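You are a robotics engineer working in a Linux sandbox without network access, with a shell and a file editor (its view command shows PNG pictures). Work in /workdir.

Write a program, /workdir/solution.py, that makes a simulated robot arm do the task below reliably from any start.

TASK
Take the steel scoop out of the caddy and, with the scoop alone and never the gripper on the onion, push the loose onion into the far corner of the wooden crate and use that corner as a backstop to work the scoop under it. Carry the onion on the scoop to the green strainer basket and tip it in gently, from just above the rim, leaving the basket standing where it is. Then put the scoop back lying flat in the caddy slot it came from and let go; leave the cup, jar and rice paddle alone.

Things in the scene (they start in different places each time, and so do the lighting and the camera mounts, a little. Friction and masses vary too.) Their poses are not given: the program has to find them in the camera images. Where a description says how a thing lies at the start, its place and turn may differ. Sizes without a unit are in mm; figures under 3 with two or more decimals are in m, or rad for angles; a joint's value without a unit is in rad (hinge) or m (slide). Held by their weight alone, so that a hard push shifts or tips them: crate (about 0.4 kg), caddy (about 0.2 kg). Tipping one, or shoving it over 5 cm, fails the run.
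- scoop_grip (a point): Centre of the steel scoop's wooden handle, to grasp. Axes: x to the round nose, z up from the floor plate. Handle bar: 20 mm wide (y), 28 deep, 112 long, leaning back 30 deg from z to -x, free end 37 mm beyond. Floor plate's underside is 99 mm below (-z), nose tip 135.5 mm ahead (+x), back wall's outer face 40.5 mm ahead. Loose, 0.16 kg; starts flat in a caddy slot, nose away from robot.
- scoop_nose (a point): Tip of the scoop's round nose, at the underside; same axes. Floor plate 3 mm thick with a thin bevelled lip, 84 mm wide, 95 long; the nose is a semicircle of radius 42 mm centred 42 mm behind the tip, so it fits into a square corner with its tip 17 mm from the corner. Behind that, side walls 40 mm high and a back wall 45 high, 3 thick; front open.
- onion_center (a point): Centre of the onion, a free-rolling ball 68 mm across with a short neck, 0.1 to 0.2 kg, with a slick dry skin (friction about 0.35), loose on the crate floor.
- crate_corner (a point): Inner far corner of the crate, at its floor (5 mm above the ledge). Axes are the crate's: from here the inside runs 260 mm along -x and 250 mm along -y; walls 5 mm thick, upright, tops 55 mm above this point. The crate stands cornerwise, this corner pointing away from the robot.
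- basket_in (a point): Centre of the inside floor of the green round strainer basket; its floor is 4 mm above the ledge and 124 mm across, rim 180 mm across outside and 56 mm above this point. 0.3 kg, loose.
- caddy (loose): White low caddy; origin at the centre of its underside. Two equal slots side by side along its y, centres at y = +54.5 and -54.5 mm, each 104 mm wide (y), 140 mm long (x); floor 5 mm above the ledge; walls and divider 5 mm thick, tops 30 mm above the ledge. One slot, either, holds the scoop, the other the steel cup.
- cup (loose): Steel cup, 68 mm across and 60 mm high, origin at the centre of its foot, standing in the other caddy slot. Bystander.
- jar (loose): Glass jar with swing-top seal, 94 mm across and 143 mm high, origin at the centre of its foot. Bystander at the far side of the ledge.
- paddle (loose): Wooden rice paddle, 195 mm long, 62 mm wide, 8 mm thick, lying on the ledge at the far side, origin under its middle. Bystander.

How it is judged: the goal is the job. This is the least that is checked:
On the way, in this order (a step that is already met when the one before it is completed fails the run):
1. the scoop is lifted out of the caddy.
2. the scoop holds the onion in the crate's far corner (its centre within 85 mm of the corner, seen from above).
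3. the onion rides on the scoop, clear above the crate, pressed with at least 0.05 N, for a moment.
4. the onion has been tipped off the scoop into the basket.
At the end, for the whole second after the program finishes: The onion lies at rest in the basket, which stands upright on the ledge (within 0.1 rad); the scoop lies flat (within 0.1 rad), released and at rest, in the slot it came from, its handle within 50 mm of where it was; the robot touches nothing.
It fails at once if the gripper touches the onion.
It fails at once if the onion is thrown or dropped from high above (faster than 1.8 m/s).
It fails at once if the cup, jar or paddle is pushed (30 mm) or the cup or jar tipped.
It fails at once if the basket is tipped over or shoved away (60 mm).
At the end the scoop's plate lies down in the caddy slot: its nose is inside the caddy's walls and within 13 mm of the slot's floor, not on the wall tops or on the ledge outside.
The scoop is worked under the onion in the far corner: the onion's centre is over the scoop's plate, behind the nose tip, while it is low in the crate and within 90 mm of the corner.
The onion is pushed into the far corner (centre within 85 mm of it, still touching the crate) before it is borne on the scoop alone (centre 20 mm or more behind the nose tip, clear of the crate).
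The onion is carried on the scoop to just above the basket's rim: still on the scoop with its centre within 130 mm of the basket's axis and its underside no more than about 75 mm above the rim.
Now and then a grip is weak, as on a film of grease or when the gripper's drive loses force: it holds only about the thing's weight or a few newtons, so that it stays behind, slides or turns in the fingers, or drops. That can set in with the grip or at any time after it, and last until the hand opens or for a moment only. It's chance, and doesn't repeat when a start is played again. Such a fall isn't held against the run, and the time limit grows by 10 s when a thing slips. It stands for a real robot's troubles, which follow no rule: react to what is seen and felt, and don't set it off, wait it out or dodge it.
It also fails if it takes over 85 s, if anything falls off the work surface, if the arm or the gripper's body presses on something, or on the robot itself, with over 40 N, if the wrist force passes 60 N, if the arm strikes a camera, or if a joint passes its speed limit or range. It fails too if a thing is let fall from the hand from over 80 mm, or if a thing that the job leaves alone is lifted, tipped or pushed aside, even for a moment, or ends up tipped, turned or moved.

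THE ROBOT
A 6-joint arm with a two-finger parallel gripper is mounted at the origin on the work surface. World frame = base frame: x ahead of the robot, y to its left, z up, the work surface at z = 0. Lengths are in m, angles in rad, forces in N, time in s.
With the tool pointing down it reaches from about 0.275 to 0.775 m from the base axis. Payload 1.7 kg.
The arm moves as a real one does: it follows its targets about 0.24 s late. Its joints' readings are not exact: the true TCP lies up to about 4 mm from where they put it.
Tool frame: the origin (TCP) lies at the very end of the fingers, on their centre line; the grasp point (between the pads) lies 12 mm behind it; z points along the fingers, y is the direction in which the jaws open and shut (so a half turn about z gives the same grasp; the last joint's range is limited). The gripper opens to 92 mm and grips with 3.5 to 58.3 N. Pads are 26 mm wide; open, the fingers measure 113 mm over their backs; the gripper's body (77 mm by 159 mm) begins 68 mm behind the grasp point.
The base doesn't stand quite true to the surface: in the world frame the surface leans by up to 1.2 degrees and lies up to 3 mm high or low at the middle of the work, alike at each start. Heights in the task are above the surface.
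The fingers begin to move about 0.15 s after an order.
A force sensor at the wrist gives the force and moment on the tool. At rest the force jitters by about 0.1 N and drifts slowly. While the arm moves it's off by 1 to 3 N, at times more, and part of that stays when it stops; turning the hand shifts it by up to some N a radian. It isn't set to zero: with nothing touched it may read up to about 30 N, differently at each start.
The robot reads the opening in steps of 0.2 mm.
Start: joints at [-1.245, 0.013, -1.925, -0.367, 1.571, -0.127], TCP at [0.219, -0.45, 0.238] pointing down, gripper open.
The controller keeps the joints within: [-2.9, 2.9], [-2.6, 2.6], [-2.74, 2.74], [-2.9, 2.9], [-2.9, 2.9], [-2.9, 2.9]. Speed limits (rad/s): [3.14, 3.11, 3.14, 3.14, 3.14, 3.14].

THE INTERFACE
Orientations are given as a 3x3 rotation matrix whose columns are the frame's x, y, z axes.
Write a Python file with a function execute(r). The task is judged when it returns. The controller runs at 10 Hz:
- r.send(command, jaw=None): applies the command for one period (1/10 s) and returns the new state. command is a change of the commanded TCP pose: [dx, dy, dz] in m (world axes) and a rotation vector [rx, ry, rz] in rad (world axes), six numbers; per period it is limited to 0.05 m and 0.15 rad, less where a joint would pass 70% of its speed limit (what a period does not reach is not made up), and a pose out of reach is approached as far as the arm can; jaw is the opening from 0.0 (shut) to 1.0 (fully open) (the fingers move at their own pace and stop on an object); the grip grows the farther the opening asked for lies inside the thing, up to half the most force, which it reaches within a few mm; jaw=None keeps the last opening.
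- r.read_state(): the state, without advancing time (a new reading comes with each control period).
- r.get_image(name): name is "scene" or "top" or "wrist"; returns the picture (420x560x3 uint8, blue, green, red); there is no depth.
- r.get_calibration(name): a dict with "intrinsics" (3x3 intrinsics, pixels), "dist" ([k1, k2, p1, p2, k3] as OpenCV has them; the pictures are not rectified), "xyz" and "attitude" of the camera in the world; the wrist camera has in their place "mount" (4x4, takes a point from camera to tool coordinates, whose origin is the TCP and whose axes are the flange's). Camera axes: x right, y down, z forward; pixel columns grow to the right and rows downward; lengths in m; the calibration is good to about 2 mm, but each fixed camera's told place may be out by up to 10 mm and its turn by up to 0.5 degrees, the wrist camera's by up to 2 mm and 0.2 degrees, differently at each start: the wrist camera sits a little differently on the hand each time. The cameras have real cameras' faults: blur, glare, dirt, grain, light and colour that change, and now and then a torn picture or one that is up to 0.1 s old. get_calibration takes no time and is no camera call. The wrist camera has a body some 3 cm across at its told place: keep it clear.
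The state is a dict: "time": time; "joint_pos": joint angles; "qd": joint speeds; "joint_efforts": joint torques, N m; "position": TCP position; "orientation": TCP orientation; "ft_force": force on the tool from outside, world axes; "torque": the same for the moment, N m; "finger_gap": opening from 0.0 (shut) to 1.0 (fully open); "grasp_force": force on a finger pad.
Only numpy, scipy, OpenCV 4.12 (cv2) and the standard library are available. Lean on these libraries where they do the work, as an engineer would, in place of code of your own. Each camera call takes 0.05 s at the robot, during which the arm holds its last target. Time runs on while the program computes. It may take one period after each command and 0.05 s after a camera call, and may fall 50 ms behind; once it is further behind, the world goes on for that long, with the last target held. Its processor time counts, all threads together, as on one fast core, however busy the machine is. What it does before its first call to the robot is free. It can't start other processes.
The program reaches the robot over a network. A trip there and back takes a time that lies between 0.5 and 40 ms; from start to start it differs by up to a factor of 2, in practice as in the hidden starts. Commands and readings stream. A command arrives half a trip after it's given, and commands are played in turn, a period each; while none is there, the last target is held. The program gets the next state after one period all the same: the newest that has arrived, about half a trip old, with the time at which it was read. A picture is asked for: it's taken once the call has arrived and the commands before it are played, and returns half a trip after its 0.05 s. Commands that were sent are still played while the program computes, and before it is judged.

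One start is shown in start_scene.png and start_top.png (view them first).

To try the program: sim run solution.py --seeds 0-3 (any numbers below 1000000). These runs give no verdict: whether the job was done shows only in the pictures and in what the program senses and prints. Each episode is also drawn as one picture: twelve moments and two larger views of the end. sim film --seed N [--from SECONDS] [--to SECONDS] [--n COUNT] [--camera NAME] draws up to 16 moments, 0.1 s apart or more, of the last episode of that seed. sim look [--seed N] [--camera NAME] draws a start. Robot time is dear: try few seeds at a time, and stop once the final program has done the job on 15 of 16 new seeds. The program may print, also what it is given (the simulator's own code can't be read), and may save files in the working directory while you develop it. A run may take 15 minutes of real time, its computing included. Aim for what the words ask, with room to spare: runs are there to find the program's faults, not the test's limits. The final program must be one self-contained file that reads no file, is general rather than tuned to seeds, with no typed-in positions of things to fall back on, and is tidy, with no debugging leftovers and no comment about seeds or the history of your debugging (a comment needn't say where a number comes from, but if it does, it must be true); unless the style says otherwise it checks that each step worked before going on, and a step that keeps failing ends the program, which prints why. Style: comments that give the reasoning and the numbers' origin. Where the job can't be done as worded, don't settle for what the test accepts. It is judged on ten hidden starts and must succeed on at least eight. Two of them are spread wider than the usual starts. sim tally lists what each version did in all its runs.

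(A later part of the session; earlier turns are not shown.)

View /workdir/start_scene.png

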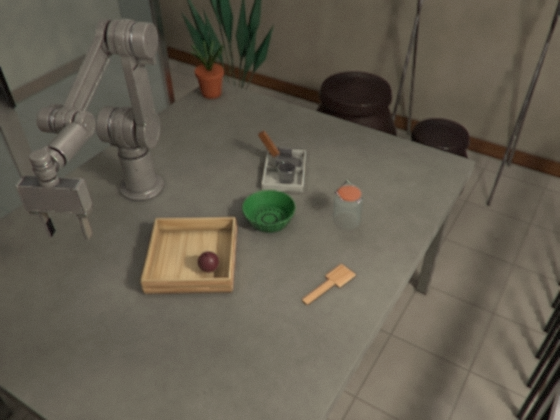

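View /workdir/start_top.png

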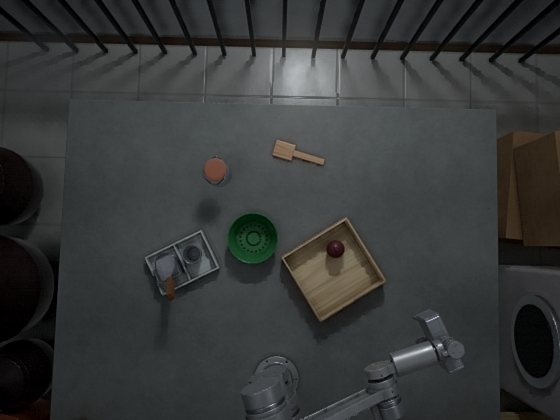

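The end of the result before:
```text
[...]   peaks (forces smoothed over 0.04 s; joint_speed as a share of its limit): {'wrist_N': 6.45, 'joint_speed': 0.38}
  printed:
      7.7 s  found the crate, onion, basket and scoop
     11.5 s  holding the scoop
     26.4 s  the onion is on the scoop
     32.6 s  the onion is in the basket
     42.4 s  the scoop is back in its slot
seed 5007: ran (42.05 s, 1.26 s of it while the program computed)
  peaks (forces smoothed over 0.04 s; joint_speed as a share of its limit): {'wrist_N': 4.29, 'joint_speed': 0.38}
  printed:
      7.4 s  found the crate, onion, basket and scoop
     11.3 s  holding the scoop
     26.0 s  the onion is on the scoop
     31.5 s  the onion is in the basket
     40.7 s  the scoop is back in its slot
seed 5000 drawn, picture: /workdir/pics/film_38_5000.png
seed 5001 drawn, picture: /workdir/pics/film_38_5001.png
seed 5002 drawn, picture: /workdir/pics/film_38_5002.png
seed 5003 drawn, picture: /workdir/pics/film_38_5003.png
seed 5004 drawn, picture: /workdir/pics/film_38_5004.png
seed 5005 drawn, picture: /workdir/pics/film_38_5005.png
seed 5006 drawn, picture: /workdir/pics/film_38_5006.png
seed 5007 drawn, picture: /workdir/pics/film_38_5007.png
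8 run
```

```bash
cd /workdir && ls pics | tail -20; sim tally | tail -20; md5sum solution.py; python3 -c "
import cv2
print(cv2.imread('pics/film_38_5000.png').shape)"
```

```bash
cd /workdir && cat solution.py | sed -n 1,420p
```

```text
look_35.png
look_36.png
look_37.png
look_38.png
look_39.png
look_4.png
look_40.png
look_41.png
look_42.png
look_43.png
look_44.png
look_5.png
look_6.png
look_7.png
look_8.png
look_9.png
part_0_11.png
part_1_11.png
part_2_12.png
part_3_131.png
versions 1-2: 5 runs
version 3, dev/run.py: 1 runs, on seeds 11; peak wrist force 11 N, highest fall 6 mm, largest shift of a thing to be left alone 3 mm
version 4, dev/run.py: 1 runs, on seeds 11; peak wrist force 6 N, highest fall 27 mm, largest shift of a thing to be left alone 12 mm
version 5, dev/run.py: 6 runs, on seeds 1-6; peak wrist force 7 N, highest fall 62 mm, largest shift of a thing to be left alone 701 mm
version 6, dev/run.py: 1 runs, on seeds 7; peak wrist force 11 N, highest fall 0 mm, largest shift of a thing to be left alone 371 mm
version 7, dev/run.py: 2 runs, on seeds 7-8; peak wrist force 20 N, highest fall 53 mm, largest shift of a thing to be left alone 499 mm
version 8, dev/run.py: 1 runs, on seeds 9; peak wrist force 6 N, highest fall 18 mm, largest shift of a thing to be left alone 8 mm
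version 9, dev/run.py: 2 runs, on seeds 10,12; peak wrist force 7 N, highest fall 70 mm, largest shift of a thing to be left alone 11 mm
version 10, dev/run.py: 4 runs, on seeds 122,135,142-143; peak wrist force 16 N, highest fall 73 mm, largest shift of a thing to be left alone 11 mm
version 11, dev/run.py: 5 runs, on seeds 115,131,148,157,163; peak wrist force 7 N, highest fall 51 mm, largest shift of a thing to be left alone 16 mm
version 12, dev/run.py: 1 runs, on seeds 130; peak wrist force 4 N, highest fall 24 mm, largest shift of a thing to be left alone 12 mm
version 13, dev/run.py: 1 runs, on seeds 167; peak wrist force 4 N, highest fall 55 mm, largest shift of a thing to be left alone 11 mm
version 14, solution.py as it stands: 8 runs, on seeds 5000-5007; peak wrist force 14 N, highest fall 58 mm, largest shift of a thing to be left alone 18 mm
4be33223617ff7caf92e18c037b441c8  solution.py
(1125, 1200, 3)
```

```text
"""Scoop the onion out of the crate, tip it into the basket, and put the scoop back.

1. The top camera gives rough places; the wrist camera then fits each thing's known outline.
2. The scoop rolls the onion into the crate's far corner, is lowered until it feels the
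   floor, and slides under the onion in one brisk stroke.
3. It rocks back, carries the onion nose-up, and tips it out from just above the basket's rim.
4. It is lowered into its slot by feel, released, and looked at.

The hold is watched throughout.  A scoop that has shifted in the fingers is set down and
gripped afresh; one that has dropped is found again, and stood up if it has fallen over.
"""
import collections
import itertools

import cv2
import numpy as np
from scipy.ndimage import gaussian_filter1d
from scipy.spatial.distance import cdist
from scipy.spatial.transform import Rotation


class Failure(Exception):
    """A step that cannot be done."""


def require(condition, reason):
    if not condition:
        raise Failure(reason)


# --------------------------------------------------------------------------
# Geometry.  Poses are 4x4 matrices; sizes are the task description's.
# --------------------------------------------------------------------------
deg = np.radians
UP = np.array([0.0, 0.0, 1.0])

NOSE = np.array([0.1355, 0.0, -0.099])      # scoop frame: tip of the nose
HEEL = np.array([0.0405, 0.0, -0.099])      # scoop frame: rear edge of the plate
HANDLE_LEAN = deg(30)
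HANDLE_AXIS = np.array([-np.sin(HANDLE_LEAN), 0.0, np.cos(HANDLE_LEAN)])
NOSE_RADIUS = 0.042
ONION_RADIUS = 0.034
CRATE_X, CRATE_Y, CRATE_WALL = 0.260, 0.250, 0.055
CRATE_MIDDLE = np.array([-CRATE_X / 2, -CRATE_Y / 2, 0])       # from the far corner
BASKET_RADIUS, BASKET_RIM = 0.090, 0.056
SLOT_OFFSET, CADDY_WALL = 0.0545, 0.030
FLOOR = 0.005                               # crate and caddy floors above the ledge
PAD_DEPTH = 0.012                           # grasp point behind the TCP
JAW_SPAN = 0.092


def rot(vector):
    return cv2.Rodrigues(np.asarray(vector, float))[0]


def rotvec(matrix):
    return Rotation.from_matrix(matrix).as_rotvec()


def pose(position=(0, 0, 0), yaw=0.0, pitch=0.0, roll=0.0):
    """Positive pitch turns the x axis (the scoop's nose) downwards."""
    T = np.eye(4)
    T[:3, :3] = rot([0, 0, yaw]) @ rot([0, pitch, 0]) @ rot([roll, 0, 0])
    T[:3, 3] = position
    return T


def apply(T, points):
    return np.asarray(points) @ T[:3, :3].T + T[:3, 3]


def shifted(T, offset):
    return pose(offset) @ T


def raised(T, height):
    """The pose lifted to a height, if it is not above that already."""
    return shifted(T, max(height - T[2, 3], 0) * UP)


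def bearing(vector):
    return np.arctan2(vector[1], vector[0])


def heading(angle):
    return np.array([np.cos(angle), np.sin(angle), 0.0])


def unit(vector):
    return vector / np.linalg.norm(vector)


def flat_norm(vector):
    return np.hypot(vector[0], vector[1])


def tool_frame(position, yaw, tilt):
    """Tool with its camera side towards `yaw`, fingers leaning `tilt` that way."""
    return pose(position, yaw, -tilt, np.pi)


def scoop_frame(nose, yaw, pitch):
    """Pose of the scoop with its nose tip at a given point."""
    return pose(nose, yaw, pitch) @ pose(-NOSE)


# Points round the plate's underside, for clearance checks.
RIM = np.array([(x, y, HEEL[2]) for x in np.linspace(HEEL[0], NOSE[0] - NOSE_RADIUS, 4)
                for y in (-NOSE_RADIUS, NOSE_RADIUS)] + [HEEL]
               + [NOSE + NOSE_RADIUS * (heading(a) - (1, 0, 0)) for a in deg([-60, -30, 0, 30, 60])])


# --------------------------------------------------------------------------
# Vision: camera model and the fitting of known outlines to a picture.
# --------------------------------------------------------------------------
class View:
    """A picture, the camera that took it, and the boxes that block its sight."""

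    def __init__(self, image, calibration, camera, blockers=()):
        self.K, self.dist = np.asarray(calibration["intrinsics"]), np.asarray(calibration["dist"])
        self.camera, self.blockers = camera, list(blockers)
        self.eye = camera[:3, 3]
        smooth = cv2.GaussianBlur(image.astype(np.float32), (0, 0), 0.7)
        # Glare lays a veil over the picture; the darkest things in it show how thick.
        darkest, middle = np.percentile(smooth[::4, ::4].mean(-1), (0.5, 50))
        veil = 0.7 * darkest
        # In the logarithm, exposure and the light's colour are mere offsets,
        # which drop out of every contrast.  The added term tames dark noise.
        self.channels = cv2.log(np.maximum(smooth - float(veil), 0) + float(0.15 * (middle - veil) + 1))
        self.neutral = np.percentile(self.channels[::8, ::8] @ PURPLE, 75)     # grey's purpleness

    def project(self, points):
        local = (points - self.eye) @ self.camera[:3, :3]
        xy = local[..., :2] / np.maximum(local[..., 2:], 1e-3)
        r2 = np.minimum((xy ** 2).sum(-1, keepdims=True), 2.0)
        xy = xy * (1 + r2 * (self.dist[0] + r2 * self.dist[1]))
        return xy * np.diag(self.K)[:2] + self.K[:2, 2]

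    def ray(self, pixel):
        xy = cv2.undistortPoints(np.array([[pixel]], float), self.K, self.dist).ravel()
        return unit(self.camera[:3, :3] @ (*xy, 1))

    def sample(self, pixels):
        return cv2.remap(self.channels, pixels.astype(np.float32), None, cv2.INTER_LINEAR,
                         borderMode=cv2.BORDER_REPLICATE)

    def sees(self, points, boxes=()):
        """Which points are in the picture with no box (pose, half sizes) before them."""
        pixels = self.project(points)
        seen = ((pixels > 3) & (pixels < np.array(self.channels.shape[1::-1]) - 4)).all(-1)
        for T, half in [*self.blockers, *boxes]:
            eye = (self.eye - T[:3, 3]) @ T[:3, :3]
            ray = (points - self.eye) @ T[:3, :3] + 1e-12
            a, b = (-half - eye) / ray, (half - eye) / ray
            enter, leave = np.minimum(a, b).max(-1), np.maximum(a, b).min(-1)
            seen &= ~((enter < leave) & (enter < 1) & (leave > 0))
        return seen


# Colour axes, as weights on a view's log (blue, green, red).
ANY = np.zeros(3)
BRIGHT = np.ones(3) / 3
YELLOW = np.array([-1.0, 0, 1])
RED = np.array([0, -1.0, 1])
GREEN = -RED
PURPLE = np.array([1.0, -2, 1])             # high on the onion, near zero on wood and steel


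class Outline:
    """Points along a thing's edges, each with its tangent and the contrast to expect.

    With a colour axis, that colour is expected to be stronger on the `inward`
    side of the edge.  Without one, any contrast counts.
    """

    def __init__(self):
        self.points, self.tangents, self.inward, self.colours = np.zeros((4, 0, 3))
        self.boxes = []

    def add(self, points, tangents, inward=(0, 0, 0), colour=ANY):
        for name, value in zip(("points", "tangents", "inward", "colours"),
                               (points, tangents, inward, colour)):
            setattr(self, name, np.vstack([getattr(self, name), np.broadcast_to(value, points.shape)]))

    def line(self, a, b, spacing, **contrast):
        a, b = np.array(a), np.array(b)
        length = np.linalg.norm(b - a)
        n = max(2, round(length / spacing))
        self.add(a + np.outer((np.arange(n) + 0.5) / n, b - a), (b - a) / length, **contrast)

    def rectangle(self, x0, x1, y0, y1, z, spacing, colour):
        for x, side in ((x0, 1), (x1, -1)):
            self.line((x, y0, z), (x, y1, z), spacing, inward=(side, 0, 0), colour=colour)
        for y, side in ((y0, 1), (y1, -1)):
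            self.line((x0, y, z), (x1, y, z), spacing, inward=(0, side, 0), colour=colour)

    def arc(self, centre, radius, angles, colour=ANY):
        radial = np.array([heading(a) for a in angles])
        self.add(np.array(centre) + radius * radial, np.cross(UP, radial), -radial, colour)

    def solid(self, T, half):
        """A part that hides edges behind it; shrunk so as not to hide its own."""
        self.boxes.append((T, np.array(half) - 0.0006))


def crate_outline():
    """Both edges of the wall tops, which catch the light, in the frame of the far corner.

    Brightness is used rather than the wood's colour, which burns out in a bright picture.
    """
    outline = Outline()
    for out, colour in ((0.005, 2 * BRIGHT), (0.0, -2 * BRIGHT)):
        outline.rectangle(-CRATE_X - out, out, -CRATE_Y - out, out, CRATE_WALL, 0.01, colour)
    return outline


def basket_outline():
    outline = Outline()
    outline.arc((0, 0, BASKET_RIM), BASKET_RADIUS, deg(np.arange(0, 360, 4)), GREEN)
    return outline


def caddy_outline():
    """Both edges of each white wall top."""
    outline = Outline()
    outline.rectangle(-0.075, 0.075, -0.1115, 0.1115, CADDY_WALL, 0.008, BRIGHT)
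    for y in (SLOT_OFFSET, -SLOT_OFFSET):
        outline.rectangle(-0.070, 0.070, y - 0.052, y + 0.052, CADDY_WALL, 0.008, -BRIGHT)
    return outline


def scoop_outline():
    """The steel parts may be lighter or darker than what is behind them; the handle is always redder."""
    outline = Outline()
    w, back, front, base = NOSE_RADIUS, HEEL[0], NOSE[0] - NOSE_RADIUS, NOSE[2]
    outline.arc((front, 0, base + 0.001), w, deg(np.arange(-87, 88, 5)))
    outline.solid(pose(((back + front) / 2, 0, base + 0.0015)), ((front - back) / 2, w, 0.0015))
    outline.solid(pose((front, 0, base + 0.0015)), (0.7 * w, 0.7 * w, 0.0015))
    for y in (w, -w):
        corners = [(back, y, base), (front, y, base), (front, y, base + 0.04), (back, y, base + 0.04)]
        for i in range(4):
            outline.line(corners[i - 1], corners[i], 0.005)
        outline.solid(pose(((back + front) / 2, y - 0.0015 * np.sign(y), base + 0.02)),
                      ((front - back) / 2, 0.0015, 0.02))
    for x, z in ((back, base), (back, base + 0.045), (back + 0.003, base + 0.045)):
        outline.line((x, -w, z), (x, w, z), 0.005)
    outline.solid(pose((back + 0.0015, 0, base + 0.0225)), (0.0015, w, 0.0225))
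    handle = pose(pitch=-HANDLE_LEAN)
    ring = [(0.014, 0.010), (0.014, -0.010), (-0.014, -0.010), (-0.014, 0.010)]
    for i in range(4):
        end = apply(handle, (*ring[i], 0.037))
        other = apply(handle, (*ring[i - 1], 0.037))
        outline.line(end, apply(handle, (*ring[i], -0.060)), 0.004,
                     inward=-apply(handle, (*ring[i], 0)), colour=3 * RED)
        outline.line(end, other, 0.002, inward=0.023 * HANDLE_AXIS - (end + other) / 2, colour=3 * RED)
    outline.line(apply(handle, (0.014, -0.01, 0.037)), apply(handle, (0.014, 0.01, 0.037)), 0.002)
    # The handle's foot pokes through the back wall.  It is drawn densely, being the
    # one edge whose contrast does not depend on the background.
    outline.line(apply(handle, (0.0137, -0.009, -0.0747)), apply(handle, (0.0137, 0.009, -0.0747)), 0.001,
                 inward=HANDLE_AXIS, colour=3 * RED)
    outline.solid(handle @ pose((0, 0, -0.019)), (0.014, 0.010, 0.056))
    return outline


CRATE, BASKET, CADDY, SCOOP = crate_outline(), basket_outline(), caddy_outline(), scoop_outline()


def edge_profiles(view, outline, T, reach, boxes=()):
    """For each visible outline point, how edge-like the picture is along its normal.

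    Returns the points (world), their normals (picture) and a table of scores
    at half-pixel steps from -reach to reach.
    """
    points = apply(T, outline.points)
    seen = view.sees(points, [*boxes, *[(T @ B, half) for B, half in outline.boxes]])
    points, colours = points[seen], outline.colours[seen]
    if len(points) < 12:
        return None
    pixels = view.project(points)
    along, inward = (view.project(points + 0.001 * v[seen] @ T[:3, :3].T) - pixels
                     for v in (outline.tangents, outline.inward))
    along /= np.linalg.norm(along, axis=1, keepdims=True) + 1e-9
    normals = along[:, ::-1] * (1, -1)
    normals[(normals * inward).sum(1) < 0] *= -1
    steps = np.arange(-2 * reach - 2, 2 * reach + 3) / 2
    lines = pixels[:, None] + steps[:, None] * normals[:, None]
    # Averaging along the edge suppresses grain and edges that merely cross it.
    values = sum(view.sample(lines + k * along[:, None]) for k in (-2, 0, 2)) / 3
    rise = values[:, 4:] - values[:, :-4]
    signed = np.einsum("nsc,nc->ns", rise, colours)
    unsigned = np.sqrt((rise @ BRIGHT) ** 2 + (rise @ YELLOW) ** 2)
    contrast = np.where(colours.any(1)[:, None], signed, unsigned)
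    # The root keeps a few glaring edges from outvoting many faint ones.
    return points, normals, np.sqrt(np.maximum(contrast, 0) + 0.02) - np.sqrt(0.02)


def fit(views, outline, place, spans, boxes=(), rounds=4, budget=3000):
    """Find the parameters, within +-spans, that lay `place(parameters)` on the pictures' edges.

    Each round scores a whole grid of at most `budget` parameter sets (so it
    cannot be caught by the nearest wrong edge), then centres a finer grid on
    the best.  Returns the pose and its mean edge score.
    """
    spans = np.array(spans, float)
    n, reach = len(spans), 40
    side = min(int(budget ** (1 / n) - 1) // 2, 20)
    grid = (np.indices([2 * side + 1] * n).reshape(n, -1).T / side - 1).astype(np.float32)
    best, score = np.zeros(n), 0.0
    for _ in range(rounds):
        T = place(best)
        nudges = [place(best + 0.01 * step) @ np.linalg.inv(T) for step in np.diag(spans)]
        slopes, tables = [], []
        for view in views:
            found = edge_profiles(view, outline, T, reach, boxes)
            if found is None:
                return T, 0.0
            points, normals, table = found
            pixels = view.project(points)
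            slopes.append([100 * ((view.project(apply(N, points)) - pixels) * normals).sum(1) for N in nudges])
            tables.append(table)
        slopes, table = np.hstack(slopes).astype(np.float32), np.vstack(tables).astype(np.float32)
        # Blur the table to the grid's pitch, so that no edge falls between its nodes.
        pitch = np.sqrt((slopes ** 2).sum(0).mean()) / side
        table = gaussian_filter1d(table, max(0.6 * pitch, 0.5), axis=1)
        columns = np.clip(2 * (grid @ slopes + reach) + 0.5, 0, 4 * reach).astype(int)
        scores = table.ravel()[columns + table.shape[1] * np.arange(len(table))].mean(1)
        best, score = best + spans * grid[scores.argmax()], scores.max()
        spans *= min(1.5 / side, 0.5)
    return place(best), float(score)


def resting(T, pivot=(0, 0, 0)):
    """Parameters (x, y, z, yaw about `pivot`) for a thing standing near pose T."""
    centre = apply(T, pivot)
    return lambda p: pose(centre + p[:3], p[3] if len(p) > 3 else 0.0) @ pose(-centre) @ T


def find_onion(view, guess, span, plane=UP):
    """The onion's centre within `span` of `guess`, in the plane through it; None if not seen."""
    axes = Rotation.align_vectors([plane], [UP])[0].as_matrix()[:, :2]
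    facing = np.eye(4)
    facing[:3, :3] = Rotation.align_vectors([view.eye - guess], [UP])[0].as_matrix()
    # First the place where a disc of the onion's size is most purple against its surround ...
    circle = ONION_RADIUS * np.array([heading(a) for a in deg(np.arange(0, 360, 15))]) @ facing[:3, :3].T
    ticks = np.linspace(-span, span, 2 * int(span / 0.005) + 1)
    centres = guess + np.array(list(itertools.product(ticks, ticks))) @ axes.T
    inner, outer = (centres[:, None] + k * circle for k in (0.8, 1.15))
    seen = view.sees(inner) & view.sees(outer)
    inner, outer = (np.clip(view.sample(view.project(ring)) @ PURPLE - view.neutral, 0, 0.5)
                    for ring in (inner, outer))
    contrast = ((inner - outer) * seen).sum(1) / np.maximum(seen.sum(1), 8)
    if contrast.max() < 0.08:
        return None
    # ... then its silhouette, a circle slightly nearer than the ball's centre.
    centre = centres[contrast.argmax()]
    distance = np.linalg.norm(view.eye - centre)
    ratio = ONION_RADIUS / distance
    radius = ONION_RADIUS * np.sqrt(1 - ratio ** 2)
    outline = Outline()
    # Colour is blurred more than brightness: its edge was measured about 3 pixels inside.
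    for inset, colour in ((0.0, ANY), (min(3 * distance / view.K[0, 0], 0.004), PURPLE)):
        outline.arc((0, 0, ONION_RADIUS * ratio), radius - inset, deg(np.arange(0, 360, 6)), colour)
    facing[:3, :3] = Rotation.align_vectors([view.eye - centre], [UP])[0].as_matrix()
    return fit([view], outline, lambda p: shifted(facing, centre + axes @ p), (0.012, 0.012), rounds=2)[0][:3, 3]


def find_handle(view, near, span):
    """Rays through the middle and two ends of the reddest narrow thing within `span` of `near`.

    The handle is redder than the crate's wood and, unlike the onion, not purple.
    """
    redness = view.channels @ RED - 1.5 * np.maximum(view.channels @ PURPLE - view.neutral - 0.1, 0)
    scale = view.K[0, 0] / np.linalg.norm(near - view.eye)                 # pixels per metre
    redness = cv2.GaussianBlur(redness.astype(np.float32), (0, 0), 0.002 * scale)
    # Green is very low in redness, but must not make its surroundings look high.
    redness = np.maximum(redness, np.median(redness[::8, ::8]))
    narrow = cv2.morphologyEx(redness, cv2.MORPH_TOPHAT, np.ones((int(0.055 * scale),) * 2))
    rows, columns = np.indices(narrow.shape)
    x, y = view.project(near)
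    narrow[np.hypot(columns - x, rows - y) > span * scale] = 0
    peak = np.unravel_index(cv2.GaussianBlur(narrow, (0, 0), 0.008 * scale).argmax(), narrow.shape)
    require(narrow[peak] > 0.05, "the scoop's handle is not seen")
    labels = cv2.connectedComponents((narrow > 0.55 * narrow[peak]).astype(np.uint8))[1]
    pixels = np.column_stack([columns[labels == labels[peak]], rows[labels == labels[peak]]])
    middle, along = pixels.mean(0), np.linalg.eigh(np.cov(pixels.T))[1][:, 1]
    return [view.ray(middle + k * along) for k in (0, -20, 20)]


def fit_fallen_scoop(views, handles):
    """The scoop in any attitude, from two views and the handle's rays in each.

    The views give the handle's place and line.  That leaves which end is
    which and the turn about the handle, and those are tried in turn.
    """
    across = [np.eye(3) - np.outer(rays[0], rays[0]) for rays in handles]
    middle = np.linalg.solve(sum(across), sum(A @ view.eye for A, view in zip(across, views)))
    line = unit(np.cross(*(np.cross(rays[1], rays[2]) for rays in handles)))
    trials = []
    for axis in (line, -line):
        aligned = Rotation.align_vectors([axis], [HANDLE_AXIS])[0].as_matrix()
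        for spin in deg(np.arange(0, 360, 15)):
            T = pose(middle)
            T[:3, :3] = rot(spin * axis) @ aligned
            T = T @ pose(0.015 * HANDLE_AXIS)
            if apply(T, RIM)[:, 2].min() > -0.05:                          # not deep in the ledge
                trials.append(fit(views, SCOOP, adrift(T), (0.02, 0.12, 0.12), rounds=1, budget=400))
    trials.sort(key=lambda trial: -trial[1])
    fits = [fit(views, SCOOP, adrift(T), (0.008, 0.1, 0.1, 0.15, 0.006, 0.006), rounds=7, budget=800)
            for T, _ in trials[:6]]
    return max(fits, key=lambda f: f[1])


def adrift(T):
    """Parameters for a scoop near pose T: slide along the handle, turns, shifts across it."""
    handle = pose(pitch=-HANDLE_LEAN)

    def place(p):
        along, pitch, roll, spin, x, y = np.pad(p, (0, 6 - len(p)))
        return T @ handle @ pose((x, y, along), spin, pitch, roll) @ handle.T
    return place
```

```bash
cd /workdir && sed -n 420,1445p solution.py | tail -n 560
```

View /workdir/pics/film_38_5001.png

```bash
cd /workdir && sim --help 2>&1 | head -40; sim tally --help 2>&1 | head; ls pics | grep film
```

```text

    def carry(self, scoop, swing=False, watched=False, **limits):
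        """Move the held scoop to a pose; if `watched`, look at the hold twice a second.

        A picture makes the motion stutter, so moves with the onion aboard are not watched.
        """
        for i, tool in enumerate(self.arm.waypoints(self.route(scoop, swing), **limits), 1):
            self.arm.step(tool)
            if watched and i % 4 == 0:
                self.check_hold()

    def travel(self, scoop):
        """Carry the empty scoop across the ledge."""
        way = self.arm.way_to(self.tool_for(scoop), apply(self.held, NOSE))
        require(way, "the scoop cannot be carried there")
        for tool in way:
            self.carry(tool @ self.held, swing=True, watched=True)

    def watch_load(self):
        """Run every period with the scoop in hand: its handle is at least 20 mm thick."""
        if self.arm.gap() < 0.014:
            raise WeakGrip("the scoop has dropped")
        if np.linalg.norm(self.arm.state["ft_force"] - self.free_force) > 30:      # half the wrist's limit
            self.arm.halt()
            raise Failure("the scoop ran into something")

    def watch_grip(self):
        """The same, while the grip is also expected to be sound, which reads 29 N."""
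        self.watch_load()
        if self.arm.state["grasp_force"] < 12:
            raise WeakGrip("the grip is weak")

    def fit_hold(self, view, spans, turn=0.0, slide=0.0, **effort):
        """Score, turn in the fingers (nose down) and tool-frame pose of the held scoop.

        Between flat pads it can only turn about the jaw axis and slide in
        their plane; the sideways freedom takes up the camera mount's error.
        """
        tool = self.arm.tool()

        def place(p):
            p = np.pad(p, (0, 4 - len(p)))
            shift = pose((p[2], p[1], p[3] + slide), pitch=-p[0] - turn)
            return tool @ PADS @ shift @ np.linalg.inv(PADS) @ self.held
        scoop, score = fit([view], SCOOP, place, spans, **effort)
        held = np.linalg.inv(tool) @ scoop
        return score, -rotvec(held[:3, :3] @ self.held[:3, :3].T)[1], held

    def hold_is_sound(self, view):
        """Whether the scoop is where it was gripped.

        Only the turn is fitted: it scatters by about a degree, and a slide along the handle shows as one too.
        """
        score, turn, _ = self.fit_hold(view, (0.25, 0.002), rounds=2, budget=1000)
        if abs(turn) < deg(3) and score > self.fair_score:
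            return True
        if score < self.fair_score:
            # Glare, or else it has turned beyond that search.  The wide one has more freedom, so is discounted.
            score = max(score, self.measure_hold(view)[0] / 1.1)
        # With the nose hidden by the onion a wrong edge can tie; a real turn wins by a quarter or more.
        return self.fit_hold(view, (0.025, 0.002), rounds=2, budget=200)[0] > score / 1.12

    def check_hold(self):
        """Look at the scoop in the hand; raise Slip if it has moved.  Returns the view."""
        view = self.arm.look()
        if not self.hold_is_sound(view):
            view = self.arm.look(frames=3)  # the picture may have been torn
            if not self.hold_is_sound(view):
                raise Slip("the scoop has moved in the fingers")
        return view

    def measure_hold(self, view):
        """Score and tool-frame pose of the scoop, wherever in the fingers it has gone."""
        spans = (0.1, 0.002, 0.005, 0.008)
        trials = [(self.fit_hold(view, spans, turn, slide, rounds=1, budget=700)[0], turn, slide)
                  for turn in deg(np.arange(-20, 71, 10)) for slide in (0, 0.015, 0.03, 0.045)]
        score, turn, held = max((self.fit_hold(view, spans, turn, slide, budget=700)
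                                 for _, turn, slide in sorted(trials)[-5:]), key=lambda f: f[0])
        return score, held

    def grip(self, tool, rescue=False):
        """Come in along the fingers and close on the handle of the scoop last seen."""
        arm = self.arm
        arm.step(gap=OPENING)
        arm.go(tool @ pose((0, 0, -0.065)))
        arm.move(tool, speed=0.15)
        arm.settle()
        self.free_force = arm.force(2)
        arm.wait(7, gap=0.0)
        self.held, self.rescuing = np.linalg.inv(tool) @ self.scoop, rescue
        arm.watch = self.watch_grip

    def working_grasp(self, scoop):
        """The tool pose for gripping the flat-standing scoop for work, or None if out of reach."""
        for lean in np.arange(self.lean, deg(-6), deg(-5)):
            tool = scoop @ grasp(lean)
            if reachable(shifted(tool, CRUISE * UP), *(tool @ pose((0, 0, -back)) for back in (0, 0.065, 0.09))):
                return tool
        return None

    def pick_up(self):
        tool = self.working_grasp(self.scoop)
        require(tool is not None, "the scoop is out of reach")
        self.grip(tool)
        # A trial lift, so low that a weak grip only lets the scoop sink back flat.
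        self.carry(shifted(self.scoop_goal(), 0.014 * UP))
        self.arm.wait(3)
        self.check_hold()
        self.say("holding the scoop")

    def touch_down(self, travel, threshold=1.2, stride=0.0006):
        """Lower until the scoop is felt to touch, and stay there.  False if it never does.

        At 6 mm/s the force reading is good to about 0.4 N.
        """
        arm = self.arm
        arm.settle()
        free, start = arm.force(2)[2], arm.goal
        sag = arm.tool()[2, 3] - start[2, 3]
        while arm.goal[2, 3] > start[2, 3] - travel:
            arm.step(shifted(arm.goal, -stride * UP))
            if arm.state["ft_force"][2] - free > threshold:
                # The command is ahead of the arm by its lag: take that back, and a little
                # more, as the contact is stiff (about 8 N/mm).
                ahead = arm.goal
                arm.step(shifted(start, (arm.tool()[2, 3] - sag - start[2, 3] + 0.0005) * UP))
                pressing = arm.force(2)[2] - free
                if pressing > 0.8:
                    return True
                arm.step(ahead)             # it was noise
        return False

    def lift(self, watched=True):
        """Straight up to cruising height."""
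        scoop = self.scoop_goal()
        rise = self.ledge(scoop[:3, 3]) + CRUISE - apply(scoop, SCOOP.points)[:, 2].min()
        if rise > 0.005:
            self.carry(shifted(scoop, rise * UP), watched=watched, speed=0.16)

    def let_go(self):
        """Open, and draw the fingers off until they are above the handle's end."""
        arm = self.arm
        self.held, arm.watch = None, None
        arm.wait(5, gap=OPENING)
        arm.move(arm.goal @ pose((0, 0, -0.09)), speed=0.25)
        if arm.goal[2, 3] < 0.15:
            arm.move(raised(arm.goal, 0.17))

    # ---- The onion --------------------------------------------------------

    def corner_pose(self, x, y, z, pitch):
        """The scoop pointing at the far corner, its nose tip given in the corner frame."""
        return self.corner_frame() @ scoop_frame((x, y, z), 0, pitch)

    def fits_in_crate(self, scoop):
        x, y, z = (apply(np.linalg.inv(self.crate) @ scoop, RIM) - CRATE_MIDDLE).T
        inside = (abs(x) < CRATE_X / 2 - 0.005) & (abs(y) < CRATE_Y / 2 - 0.005)
        return (inside | (z > CRATE_WALL + 0.01)).all()

    def push_pose(self, plan, x, onion_y):
        """The scoop with its nose at x along the push: it flattens out and closes on the diagonal."""
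        to_go = max(-PUSH_END - x, 0)
        share = min(to_go / plan.flattening, 1)
        return self.corner_pose(x, np.clip(plan.steer * onion_y, -0.8 * to_go, 0.8 * to_go), PUSH_HEIGHT,
                                WEDGE_PITCH + share * (plan.pitch - WEDGE_PITCH))

    def plan_push(self):
        """A push that starts 14 mm behind the onion, with the least pitch that gives arm and scoop room.

        Keeping the nose a little outside the onion steers it to the diagonal;
        where the near walls forbid that, the far walls will funnel it in.
        """
        x, y, _ = apply(np.linalg.inv(self.corner_frame()), self.onion)
        start = x - ONION_RADIUS - 0.014
        for steer, pitch in itertools.product((1.3, 1.0, 0.6), deg(np.arange(12, 46, 4))):
            plan = Push(start, y, pitch, steer, max(0.6 * (-PUSH_END - start), 0.015))
            poses = [self.push_pose(plan, s, y) for s in np.linspace(start, -PUSH_END, 12)]
            if (all(map(self.fits_in_crate, poses)) and reachable(*map(self.tool_for, poses))
                    and self.arm.way_to(self.tool_for(shifted(poses[0], OVER_FLOOR * UP)), apply(self.held, NOSE))):
                return plan
        raise Failure("there is no room to get the scoop behind the onion")

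    def get_behind_onion(self):
        if not self.is_aloft() and flat_norm(apply(self.scoop_goal(), NOSE) - self.onion) < 0.09:
            self.back_out()
        self.lift()
        for _ in range(3):
            plan, expected = self.plan_push(), self.onion
            entry = self.push_pose(plan, plan.start, plan.onion_y)
            self.travel(shifted(entry, OVER_FLOOR * UP))
            self.arm.settle()
            view = self.check_hold()
            self.crate = self.track(view, CRATE, self.crate)
            if not self.see_onion_in_crate(view):
                require(any(map(self.see_onion_in_crate, self.fixed_views())), "the onion is not in the crate")
                if flat_norm(self.onion - expected) < 0.025:       # within those cameras' error
                    self.onion = expected
            if flat_norm(self.onion - expected) < 0.008:
                self.carry(entry, watched=True, speed=0.16)
                return plan
        raise Failure("the onion does not lie still")

    def push_to_corner(self):
        """Roll the onion into the far corner, watching it.  True if it got there."""
        plan = self.get_behind_onion()
        x, y, onion_y = plan.start, plan.onion_y, plan.onion_y
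        stride = min(0.005, 0.04 * plan.flattening / (plan.pitch - WEDGE_PITCH))     # 50 mm/s, 0.4 rad/s
        while x < -PUSH_END:
            for _ in range(4):
                x = min(x + stride, -PUSH_END)
                y += np.clip(onion_y - y, -0.003, 0.003)
                self.arm.step(self.tool_for(self.push_pose(plan, x, y)))
            if self.see_onion_in_crate(self.check_hold(), self.onion):
                onion_x, onion_y, _ = apply(np.linalg.inv(self.corner_frame()), self.onion)
                if onion_x < x - 0.015:
                    return False            # it has got past the nose
        if not self.touch_down(PUSH_HEIGHT + 0.014):
            raise Slip("the crate's floor was not felt: the handle must be sliding")
        # The touch tells the floor's height better than the camera did.
        self.floor = apply(np.linalg.inv(self.crate) @ self.scoop_goal(), NOSE)[2]
        seen = any(map(self.see_onion_in_crate, itertools.chain([self.check_hold()], self.fixed_views())))
        return seen and flat_norm(self.onion - self.crate[:3, 3]) < PUSH_END

    def work_under(self):
        """Slide the plate under the cornered onion.  True if the onion is aboard.

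        Wedging the onion up takes about as much force as the crate's friction
        gives (2 N), so a slow push drags the crate along.  In a brisk stroke
        the crate's inertia holds it for the instant that is needed.
        """
        stroke = self.route(self.corner_pose(-THRUST_END, 0, self.floor, WEDGE_PITCH))
        self.arm.step(stroke(0.5))
        self.arm.step(stroke(1.0))
        self.arm.settle()
        view = self.check_hold()
        self.crate = self.track(view, CRATE, self.crate)
        shift = flat_norm(self.crate[:3, 3] - self.crate_start[:3, 3])
        self.loaded = self.onion_aboard(view)
        # Another stroke like the last must not take the crate past its 50 mm.
        require(self.loaded or shift < 0.025, "the crate slides away instead of holding the onion")
        return self.loaded

    def raise_nose(self):
        """Rock back, heel just off the floor, to roll the onion to the back wall.  True if it did."""
        scoop = self.scoop_goal()
        nose = apply(scoop, NOSE)
        nose[2] = max(nose[2], apply(scoop, RIM)[:, 2].min() + 0.003 + (NOSE - HEEL)[0] * np.sin(-CARRY_PITCH))
        self.carry(scoop_frame(nose, bearing(scoop[:3, 0]), CARRY_PITCH), speed=0.1)
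        self.arm.settle()
        for _ in range(4):
            depth = self.onion_depth(self.check_hold())
            if depth > NOSE_RADIUS:         # between the side walls
                return True
            self.arm.wait(2)
        # The neck can prop it short of the wall; it then leans backwards and is safe all the same.
        self.loaded = depth > 0.03
        return self.loaded

    def back_out(self):
        """Draw back from the onion, nose down and low over the floor, so that lifting will not flip it."""
        x, y, _ = apply(np.linalg.inv(self.corner_frame()) @ self.scoop_goal(), NOSE)
        scoop = self.corner_pose(min(x - 0.03, -0.1), y, PUSH_HEIGHT, POUR_PITCH)
        if self.fits_in_crate(scoop) and passable(self.route(scoop)):
            self.carry(scoop, speed=0.1)
            self.arm.wait(3)
            self.see_onion_in_crate(self.check_hold())

    def load_onion(self):
        for _ in range(3):
            if (self.loaded or (self.push_to_corner() and self.work_under())) and self.raise_nose():
                self.say("the onion is on the scoop")
                return
            self.say("the onion is not on the scoop; trying again")
        raise Failure("the onion would not go on the scoop")

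    def pour_poses(self, yaw):
        """Over the basket: arriving, level just above the rim, and tipped.

        The nose stops short of the middle, leaving the onion room to drop in
        ahead of it; tipped, the plate still clears the rim by about 8 mm.
        """
        nose = self.basket + BASKET_RIM * UP - 0.010 * heading(yaw)
        arrive = CRUISE - 0.004 - BASKET_RIM + (NOSE - HEEL)[0] * np.sin(-CARRY_PITCH)
        return [scoop_frame(nose + z * UP, yaw, pitch)
                for z, pitch in ((arrive, CARRY_PITCH), (0.014, deg(-2)), (-0.022, POUR_PITCH))]

    def plan_delivery(self):
        """Scoop poses from above the crate to tipped in the basket.

        A near basket can only be reached from the side, and then it may take
        turning the scoop first, out at the crate's far corner.
        """
        nose = apply(self.scoop_goal(), NOSE)
        for turn_first, turn in itertools.product((False, True), deg(np.arange(0, 111, 10))):
            arrive, level, tipped = self.pour_poses(bearing(self.basket) + turn)
            way = [scoop_frame(nose, bearing(nose) + turn, CARRY_PITCH)] * turn_first + [arrive]
            tools = [self.arm.goal, *map(self.tool_for, way)]
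            if (all(passable(path(a, b, apply(self.held, NOSE), True)) for a, b in zip(tools, tools[1:]))
                    and reachable(self.tool_for(level), self.tool_for(tipped))):
                return [*way, level, tipped]
        raise Failure("the basket is out of reach")

    def deliver(self):
        scoop = self.scoop_goal()
        rise = max(self.ledge(scoop[:3, 3]) + CRUISE - apply(scoop, HEEL)[2], 0)
        # Rising, the nose draws away from the crate's walls.
        self.carry(shifted(scoop, rise * (UP - 0.08 * heading(bearing(scoop[:3, 0])))), speed=0.15)
        self.loaded = self.onion_aboard(self.check_hold())
        if not self.loaded:
            return
        *way, level, tipped = self.plan_delivery()
        for scoop in way:
            self.carry(scoop, swing=True, speed=0.3, acceleration=0.6)
        if self.disturbed:
            self.arm.settle()
            seen = self.track(self.check_hold(), BASKET, pose(self.basket), turn=1e-3)[:3, 3]
            level, tipped = (shifted(scoop, seen - self.basket) for scoop in (level, tipped))
            self.basket = seen
        self.check_hold()
        self.carry(level, speed=0.1)
        self.carry(tipped, speed=0.1, acceleration=0.25)
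        for _ in range(5):
            self.arm.wait(4)
            view = self.check_hold()
            if self.onion_depth(view) < ABOARD and self.see_onion_in_basket(view):
                break
        self.loaded = False
        if not self.delivered:
            self.lift()
            self.locate_onion(self.check_hold())
        require(self.delivered, "the onion is not seen in the basket")
        self.say("the onion is in the basket")

    # ---- Putting the scoop back -------------------------------------------

    def put_back(self):
        self.lift()
        self.travel(shifted(self.home, OVER_FLOOR * UP))
        if self.disturbed:
            self.arm.settle()
            self.caddy = self.track(self.check_hold(), CADDY, self.caddy, turn=0.12)
            self.home = in_slot(self.caddy, self.slot)
            self.carry(shifted(self.home, OVER_FLOOR * UP))
        self.carry(shifted(self.home, 0.008 * UP), watched=True, speed=0.16)
        self.check_hold()
        self.touch_down(0.018)              # felt or not, it is on the floor by then
        self.release_at(self.home)

    def release_at(self, spot):
        """Let go of the scoop standing at `spot`, and see how it really lies."""
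        self.let_go()
        if not self.see_scoop_flat(spot):
            self.retrieve(spot[:3, 3])

    def is_home(self):
        """Whether the scoop, last seen flat, has its plate within the slot's 140 by 104 mm."""
        x, y, _ = apply(np.linalg.inv(self.caddy) @ self.scoop, RIM).T
        return self.held is None and abs(x).max() < 0.072 and abs(y - self.slot * SLOT_OFFSET).max() < 0.054

    # ---- After a slip -----------------------------------------------------

    def recover(self, slip):
        """End with the scoop standing flat and seen, or still held well enough to go on."""
        arm = self.arm
        arm.watch, self.disturbed = None, True
        last_seen = apply(arm.tool() @ self.held, (0.03, 0, -0.04))
        arm.halt()
        arm.settle()
        view = arm.look(frames=3)
        firm = arm.state["grasp_force"] > 20 and not self.rescuing
        score, held = self.measure_hold(view) if arm.gap() > 0.014 else (0.0, None)
        if held is None or (score < self.fair_score and arm.state["grasp_force"] < 0.5):
            self.held, self.loaded = None, False
            arm.wait(4, gap=OPENING)
            self.retrieve(last_seen)
            return
        if isinstance(slip, WeakGrip) and firm and self.hold_is_sound(view):
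            arm.watch = self.watch_grip     # the grip is firm again and the scoop has not moved
            return
        if score > self.fair_score:
            self.held = held
        self.loaded = not self.delivered and self.onion_aboard(view)
        # The onion cannot be put down outside the crate, so there the new hold must do.
        if self.loaded and firm and self.is_aloft():
            arm.watch = self.watch_grip
            return
        if not self.loaded:
            self.locate_onion(view)         # to keep the fingers away from it
        arm.watch = self.watch_load
        self.set_down()

    def free_spots(self, near, yaws):
        """Flat scoop poses with 20 mm of level floor all round, nearest first."""
        ticks = 0.025 * np.arange(-12, 13)
        for offset in sorted(itertools.product(ticks, ticks), key=flat_norm):
            for yaw in yaws:
                spot = pose(near * (1, 1, 0) + (*offset, 0), yaw)
                # The handle is included, so that the fingers will have room too.
                relief = self.relief(apply(spot, [*RIM, SEAT, (0, 0, 0)]), 0.02)
                if np.ptp(relief[:-1]) == 0 and relief[0] <= FLOOR and relief[-1] < 0.07:
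                    yield shifted(spot, (self.ledge(spot[:3, 3]) + relief[0] - NOSE[2]) * UP)

    def landing(self, spot, pitch):
        """Tool poses that lay the scoop, pitched as it hangs, flat at `spot`, pivoting on its lowest edge.

        The hand keeps its attitude and the scoop turns in the fingers, which
        takes no more than about 6 N even if the grip is firm again.
        """
        edge = pose(NOSE if pitch > 0 else HEEL)
        pads = apply(np.linalg.inv(self.held), PADS[:3, 3])
        first = self.tool_for(spot @ edge @ pose(pitch=pitch) @ np.linalg.inv(edge))

        def at(u):
            scoop = spot @ edge @ pose(pitch=(1 - u) * pitch) @ np.linalg.inv(edge)
            return shifted(first, apply(scoop, pads) - apply(first, PADS[:3, 3]))
        return at

    def set_down(self):
        """Stand the held scoop on the nearest free floor and let go; a fallen one is turned upright first."""
        arm, scoop, upright = self.arm, self.scoop_goal(), self.rescuing
        yaw, pitch = bearing(np.cross(scoop[:3, 1], UP)), 0.0 if upright else pitch_of(scoop)
        below = scoop_frame(apply(scoop, NOSE) * (1, 1, 0), yaw, 0)
        # Just over the crate's floor or the slot's, it goes down where it is.
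        low = not upright and not self.is_aloft()
        inward = unit((apply(self.crate, CRATE_MIDDLE) - apply(below, SEAT)) * (1, 1, 0))
        in_crate = (shifted(below, self.crate[2, 3] * UP + d * inward) for d in np.arange(0, 0.03, 0.005))
        in_crate = next(filter(self.fits_in_crate, in_crate), None)
        if low and in_crate is not None:
            spots = [in_crate]
        elif not upright and flat_norm(below[:3, 3] - self.home[:3, 3]) < (0.06 if low else 0.12):
            spots = [self.home]
        else:
            low = False
            yaws = bearing(scoop[:3, 3]) + deg([0, -30, 30, -60, 60, -90, 90]) if upright else [yaw]
            spots = (spot for spot in self.free_spots(below[:3, 3], yaws) if self.working_grasp(spot) is not None)
            if upright:
                arm.move(raised(arm.goal, TURN_HEIGHT), speed=0.25)
        if not low:
            self.lift(watched=False)
        for spot in spots:
            landing = self.landing(spot, pitch)
            above = raised(shifted(landing(0), CRUISE * UP), upright * TURN_HEIGHT)
            away = landing(1) @ pose((0, 0, -0.09))
            if low or (passable(landing) and reachable(away, raised(away, 0.17)) and arm.way_to(above)):
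                break
        else:
            raise Failure("there is nowhere to set the scoop down")
        if not low:
            arm.go(above, speed=0.3, acceleration=0.7)
        # Briskly to 12 mm short of flat; the rest by feel, as the hold is known only roughly.
        stop = landing(1)[2, 3] + 0.012
        if landing(0)[2, 3] > stop:
            arm.move(landing(0), speed=0.12)
            for tool in arm.waypoints(landing, speed=0.06):
                if tool[2, 3] > stop:
                    arm.step(tool)
        arm.move(shifted(landing(1), 0.012 * UP), speed=0.12)
        self.touch_down(0.022, threshold=3 if upright else 6, stride=0.001)
        self.release_at(spot)

    def retrieve(self, near):
        """Find the dropped scoop; if it is not standing flat where it can be used, stand it up."""
        arm = self.arm
        arm.move(raised(arm.goal, 0.19))
        target = near * (1, 1, 0) + 0.05 * UP
        first = self.view_from(arm.viewpoint(target, bearing(target), 0.42))
        rays = find_handle(first, target, 0.2)
        target = first.eye + rays[0] * (target - first.eye)[2] / rays[0][2]
        # The second view is swung about the handle's own line, which shows its slope best.
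        line = unit(np.cross(np.cross(rays[1], rays[2]), UP))
        overhead, tools = arm.viewpoint(target, bearing(target), 0.40), []
        for swing in deg([28, -28, 18, -18]):
            turn = pose(target)
            turn[:3, :3] = rot(swing * line)
            tools.append(turn @ pose(-target) @ overhead)
        tool = next((T for T in tools if arm.way_to(T)), None)
        require(tool is not None, "the dropped scoop cannot be viewed")
        second = self.view_from(tool)
        self.scoop, score = fit_fallen_scoop([first, second], [rays, find_handle(second, target, 0.09)])
        require(score > self.fair_score, "the dropped scoop is not recognised")
        self.locate_onion(first, second)
        if self.scoop[2, 2] > np.cos(0.08) and self.working_grasp(self.scoop) is not None:
            guess = pose(self.scoop[:3, 3], bearing(self.scoop[:3, 0]))
            if self.see_scoop_flat(guess):
                return
        self.say("the scoop has fallen over; standing it up")
        above, tool = self.rescue_grasp()
        arm.go(above)
        self.grip(tool, rescue=True)
        self.set_down()

    def rescue_grasp(self):
        """Tool poses above the fallen scoop and on its handle, with the hand clear of everything."""
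        hand = np.array([(x, side * y, z) for x in (-0.013, 0.013) for side in (1, -1)
                         for y in (OPENING / 2, OPENING / 2 + 0.011) for z in (0, -0.03)]
                        + [(x, y, -0.08) for x in (-0.039, 0.039) for y in (-0.08, 0, 0.08)]
                        + [(0.085, 0, -0.15)])                              # fingers, body, camera
        hand = np.vstack([hand - (0, 0, back) for back in (0, 0.03, 0.065)])    # on its way in
        options = []
        # `spin` picks the pair of faces, `lean` is measured from the handle's own line, `flip`
        # puts the camera on the other side, and a `shallow` grip keeps the fingertips off the floor.
        for spin, lean, flip, slide, shallow in itertools.product(
                deg([0, 90, 180, 270]), deg(np.arange(0, 101, 10)), (0, np.pi), (0, -0.02, 0.02), (0, 0.006)):
            relative = (pose(pitch=-HANDLE_LEAN) @ pose((0, 0, slide), spin) @ tool_frame((0, 0, 0), 0, -lean)
                        @ pose((0, 0, PAD_DEPTH - shallow), flip))
            tool = self.scoop @ relative
            # The fingers should point well downwards, both now and when the scoop is upright.
            steep = min(-tool[2, 2], -relative[2, 2])
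            points = apply(tool, hand)
            if steep > 0.45 and (points[:, 2] > self.ledge(points) + self.relief(points, 0.003) + 0.002).all():
                options.append((steep - 0.1 * bool(flip) - 2 * abs(slide) - 10 * shallow, tool))
        for _, tool in sorted(options, key=lambda option: -option[0]):
            ready = tool @ pose((0, 0, -0.065))
            above = raised(ready, 0.17)
            if reachable(tool, ready, raised(tool, 0.13), raised(tool, TURN_HEIGHT)) and self.arm.way_to(above):
                return above, tool
        raise Failure("the fallen scoop cannot be gripped")

    def locate_onion(self, *views):
        """After a slip the onion may be anywhere: in the basket, in the crate, or lost."""
        for view in itertools.chain(views, self.fixed_views()):
            if self.see_onion_in_basket(view) or self.see_onion_in_crate(view):
                return True
        return False

    def run(self):
        """Do whatever is still to be done; after a slip, take stock and go on from there."""
        self.survey()
        slip = None
        for _ in range(6):
            try:
                if slip and self.held is not None:
                    self.recover(slip)
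                if self.held is None and not (self.delivered and self.is_home()):
                    self.pick_up()
                if slip and not self.delivered:
                    view = self.check_hold()
                    self.loaded = self.onion_aboard(view)
                    require(self.loaded or self.locate_onion(view), "the onion has fallen outside the crate")
                slip = None
                if not self.delivered:
                    self.load_onion()
                    self.deliver()
                if self.delivered and self.held is not None:
                    self.put_back()
                if self.delivered and self.is_home():
                    self.say("the scoop is back in its slot")
                    return
            except Slip as trouble:
                self.say(trouble)
                slip = trouble
        raise Failure("too many slips and retries")


def execute(r):
    job = Job(r)
    try:
        job.run()
    except Failure as reason:
        job.say(f"stopping: {reason}")
```

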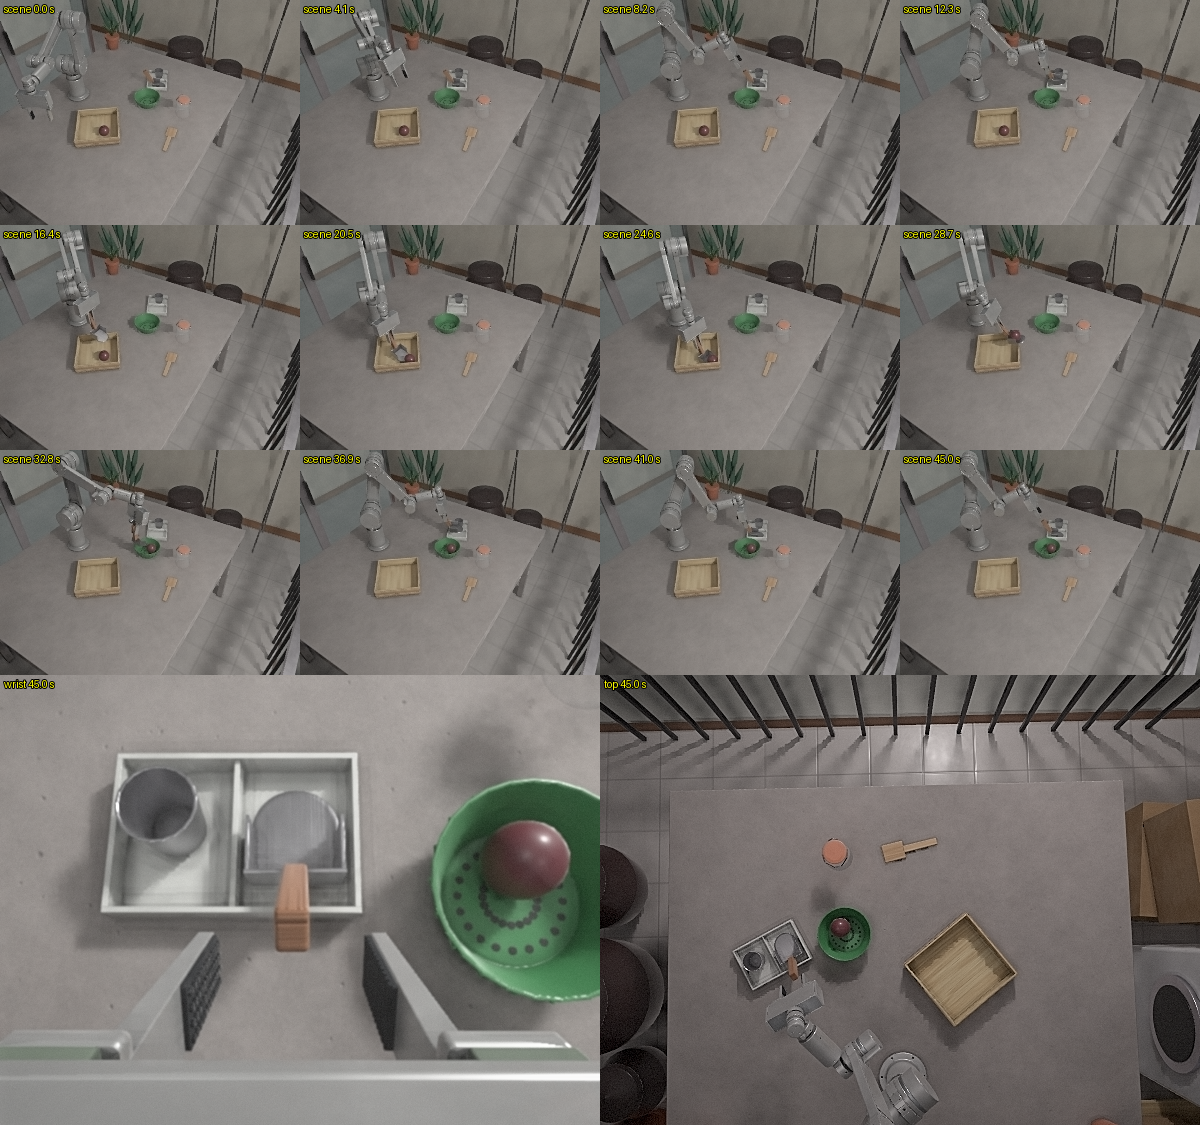

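```text
usage: sim [-h] {run,look,film,tally} ...

positional arguments:
  {run,look,film,tally}

options:
  -h, --help            show this help message and exit
usage: sim tally [-h] [program]

positional arguments:
  program

options:
  -h, --help  show this help message and exit
film_13_1.png
film_13_2.png
film_13_3.png
film_13_4.png
film_13_5.png
film_13_6.png
film_14_7.png
film_15_7.png
film_16_8.png
film_17_9.png
film_18_10.png
film_19_12.png
film_1_1.png
film_20_122.png
film_21_142.png
film_22_143.png
film_23_135.png
film_24_157.png
film_25_148.png
film_26_163.png
film_27_115.png
film_28_131.png
film_29_130.png
film_2_1.png
film_30_167.png
film_38_5000.png
film_38_5001.png
film_38_5002.png
film_38_5003.png
film_38_5004.png
film_38_5005.png
film_38_5006.png
film_38_5007.png
film_4_8.png
film_4_9.png
film_5_11.png
film_6_11.png
film_7_11.png
```

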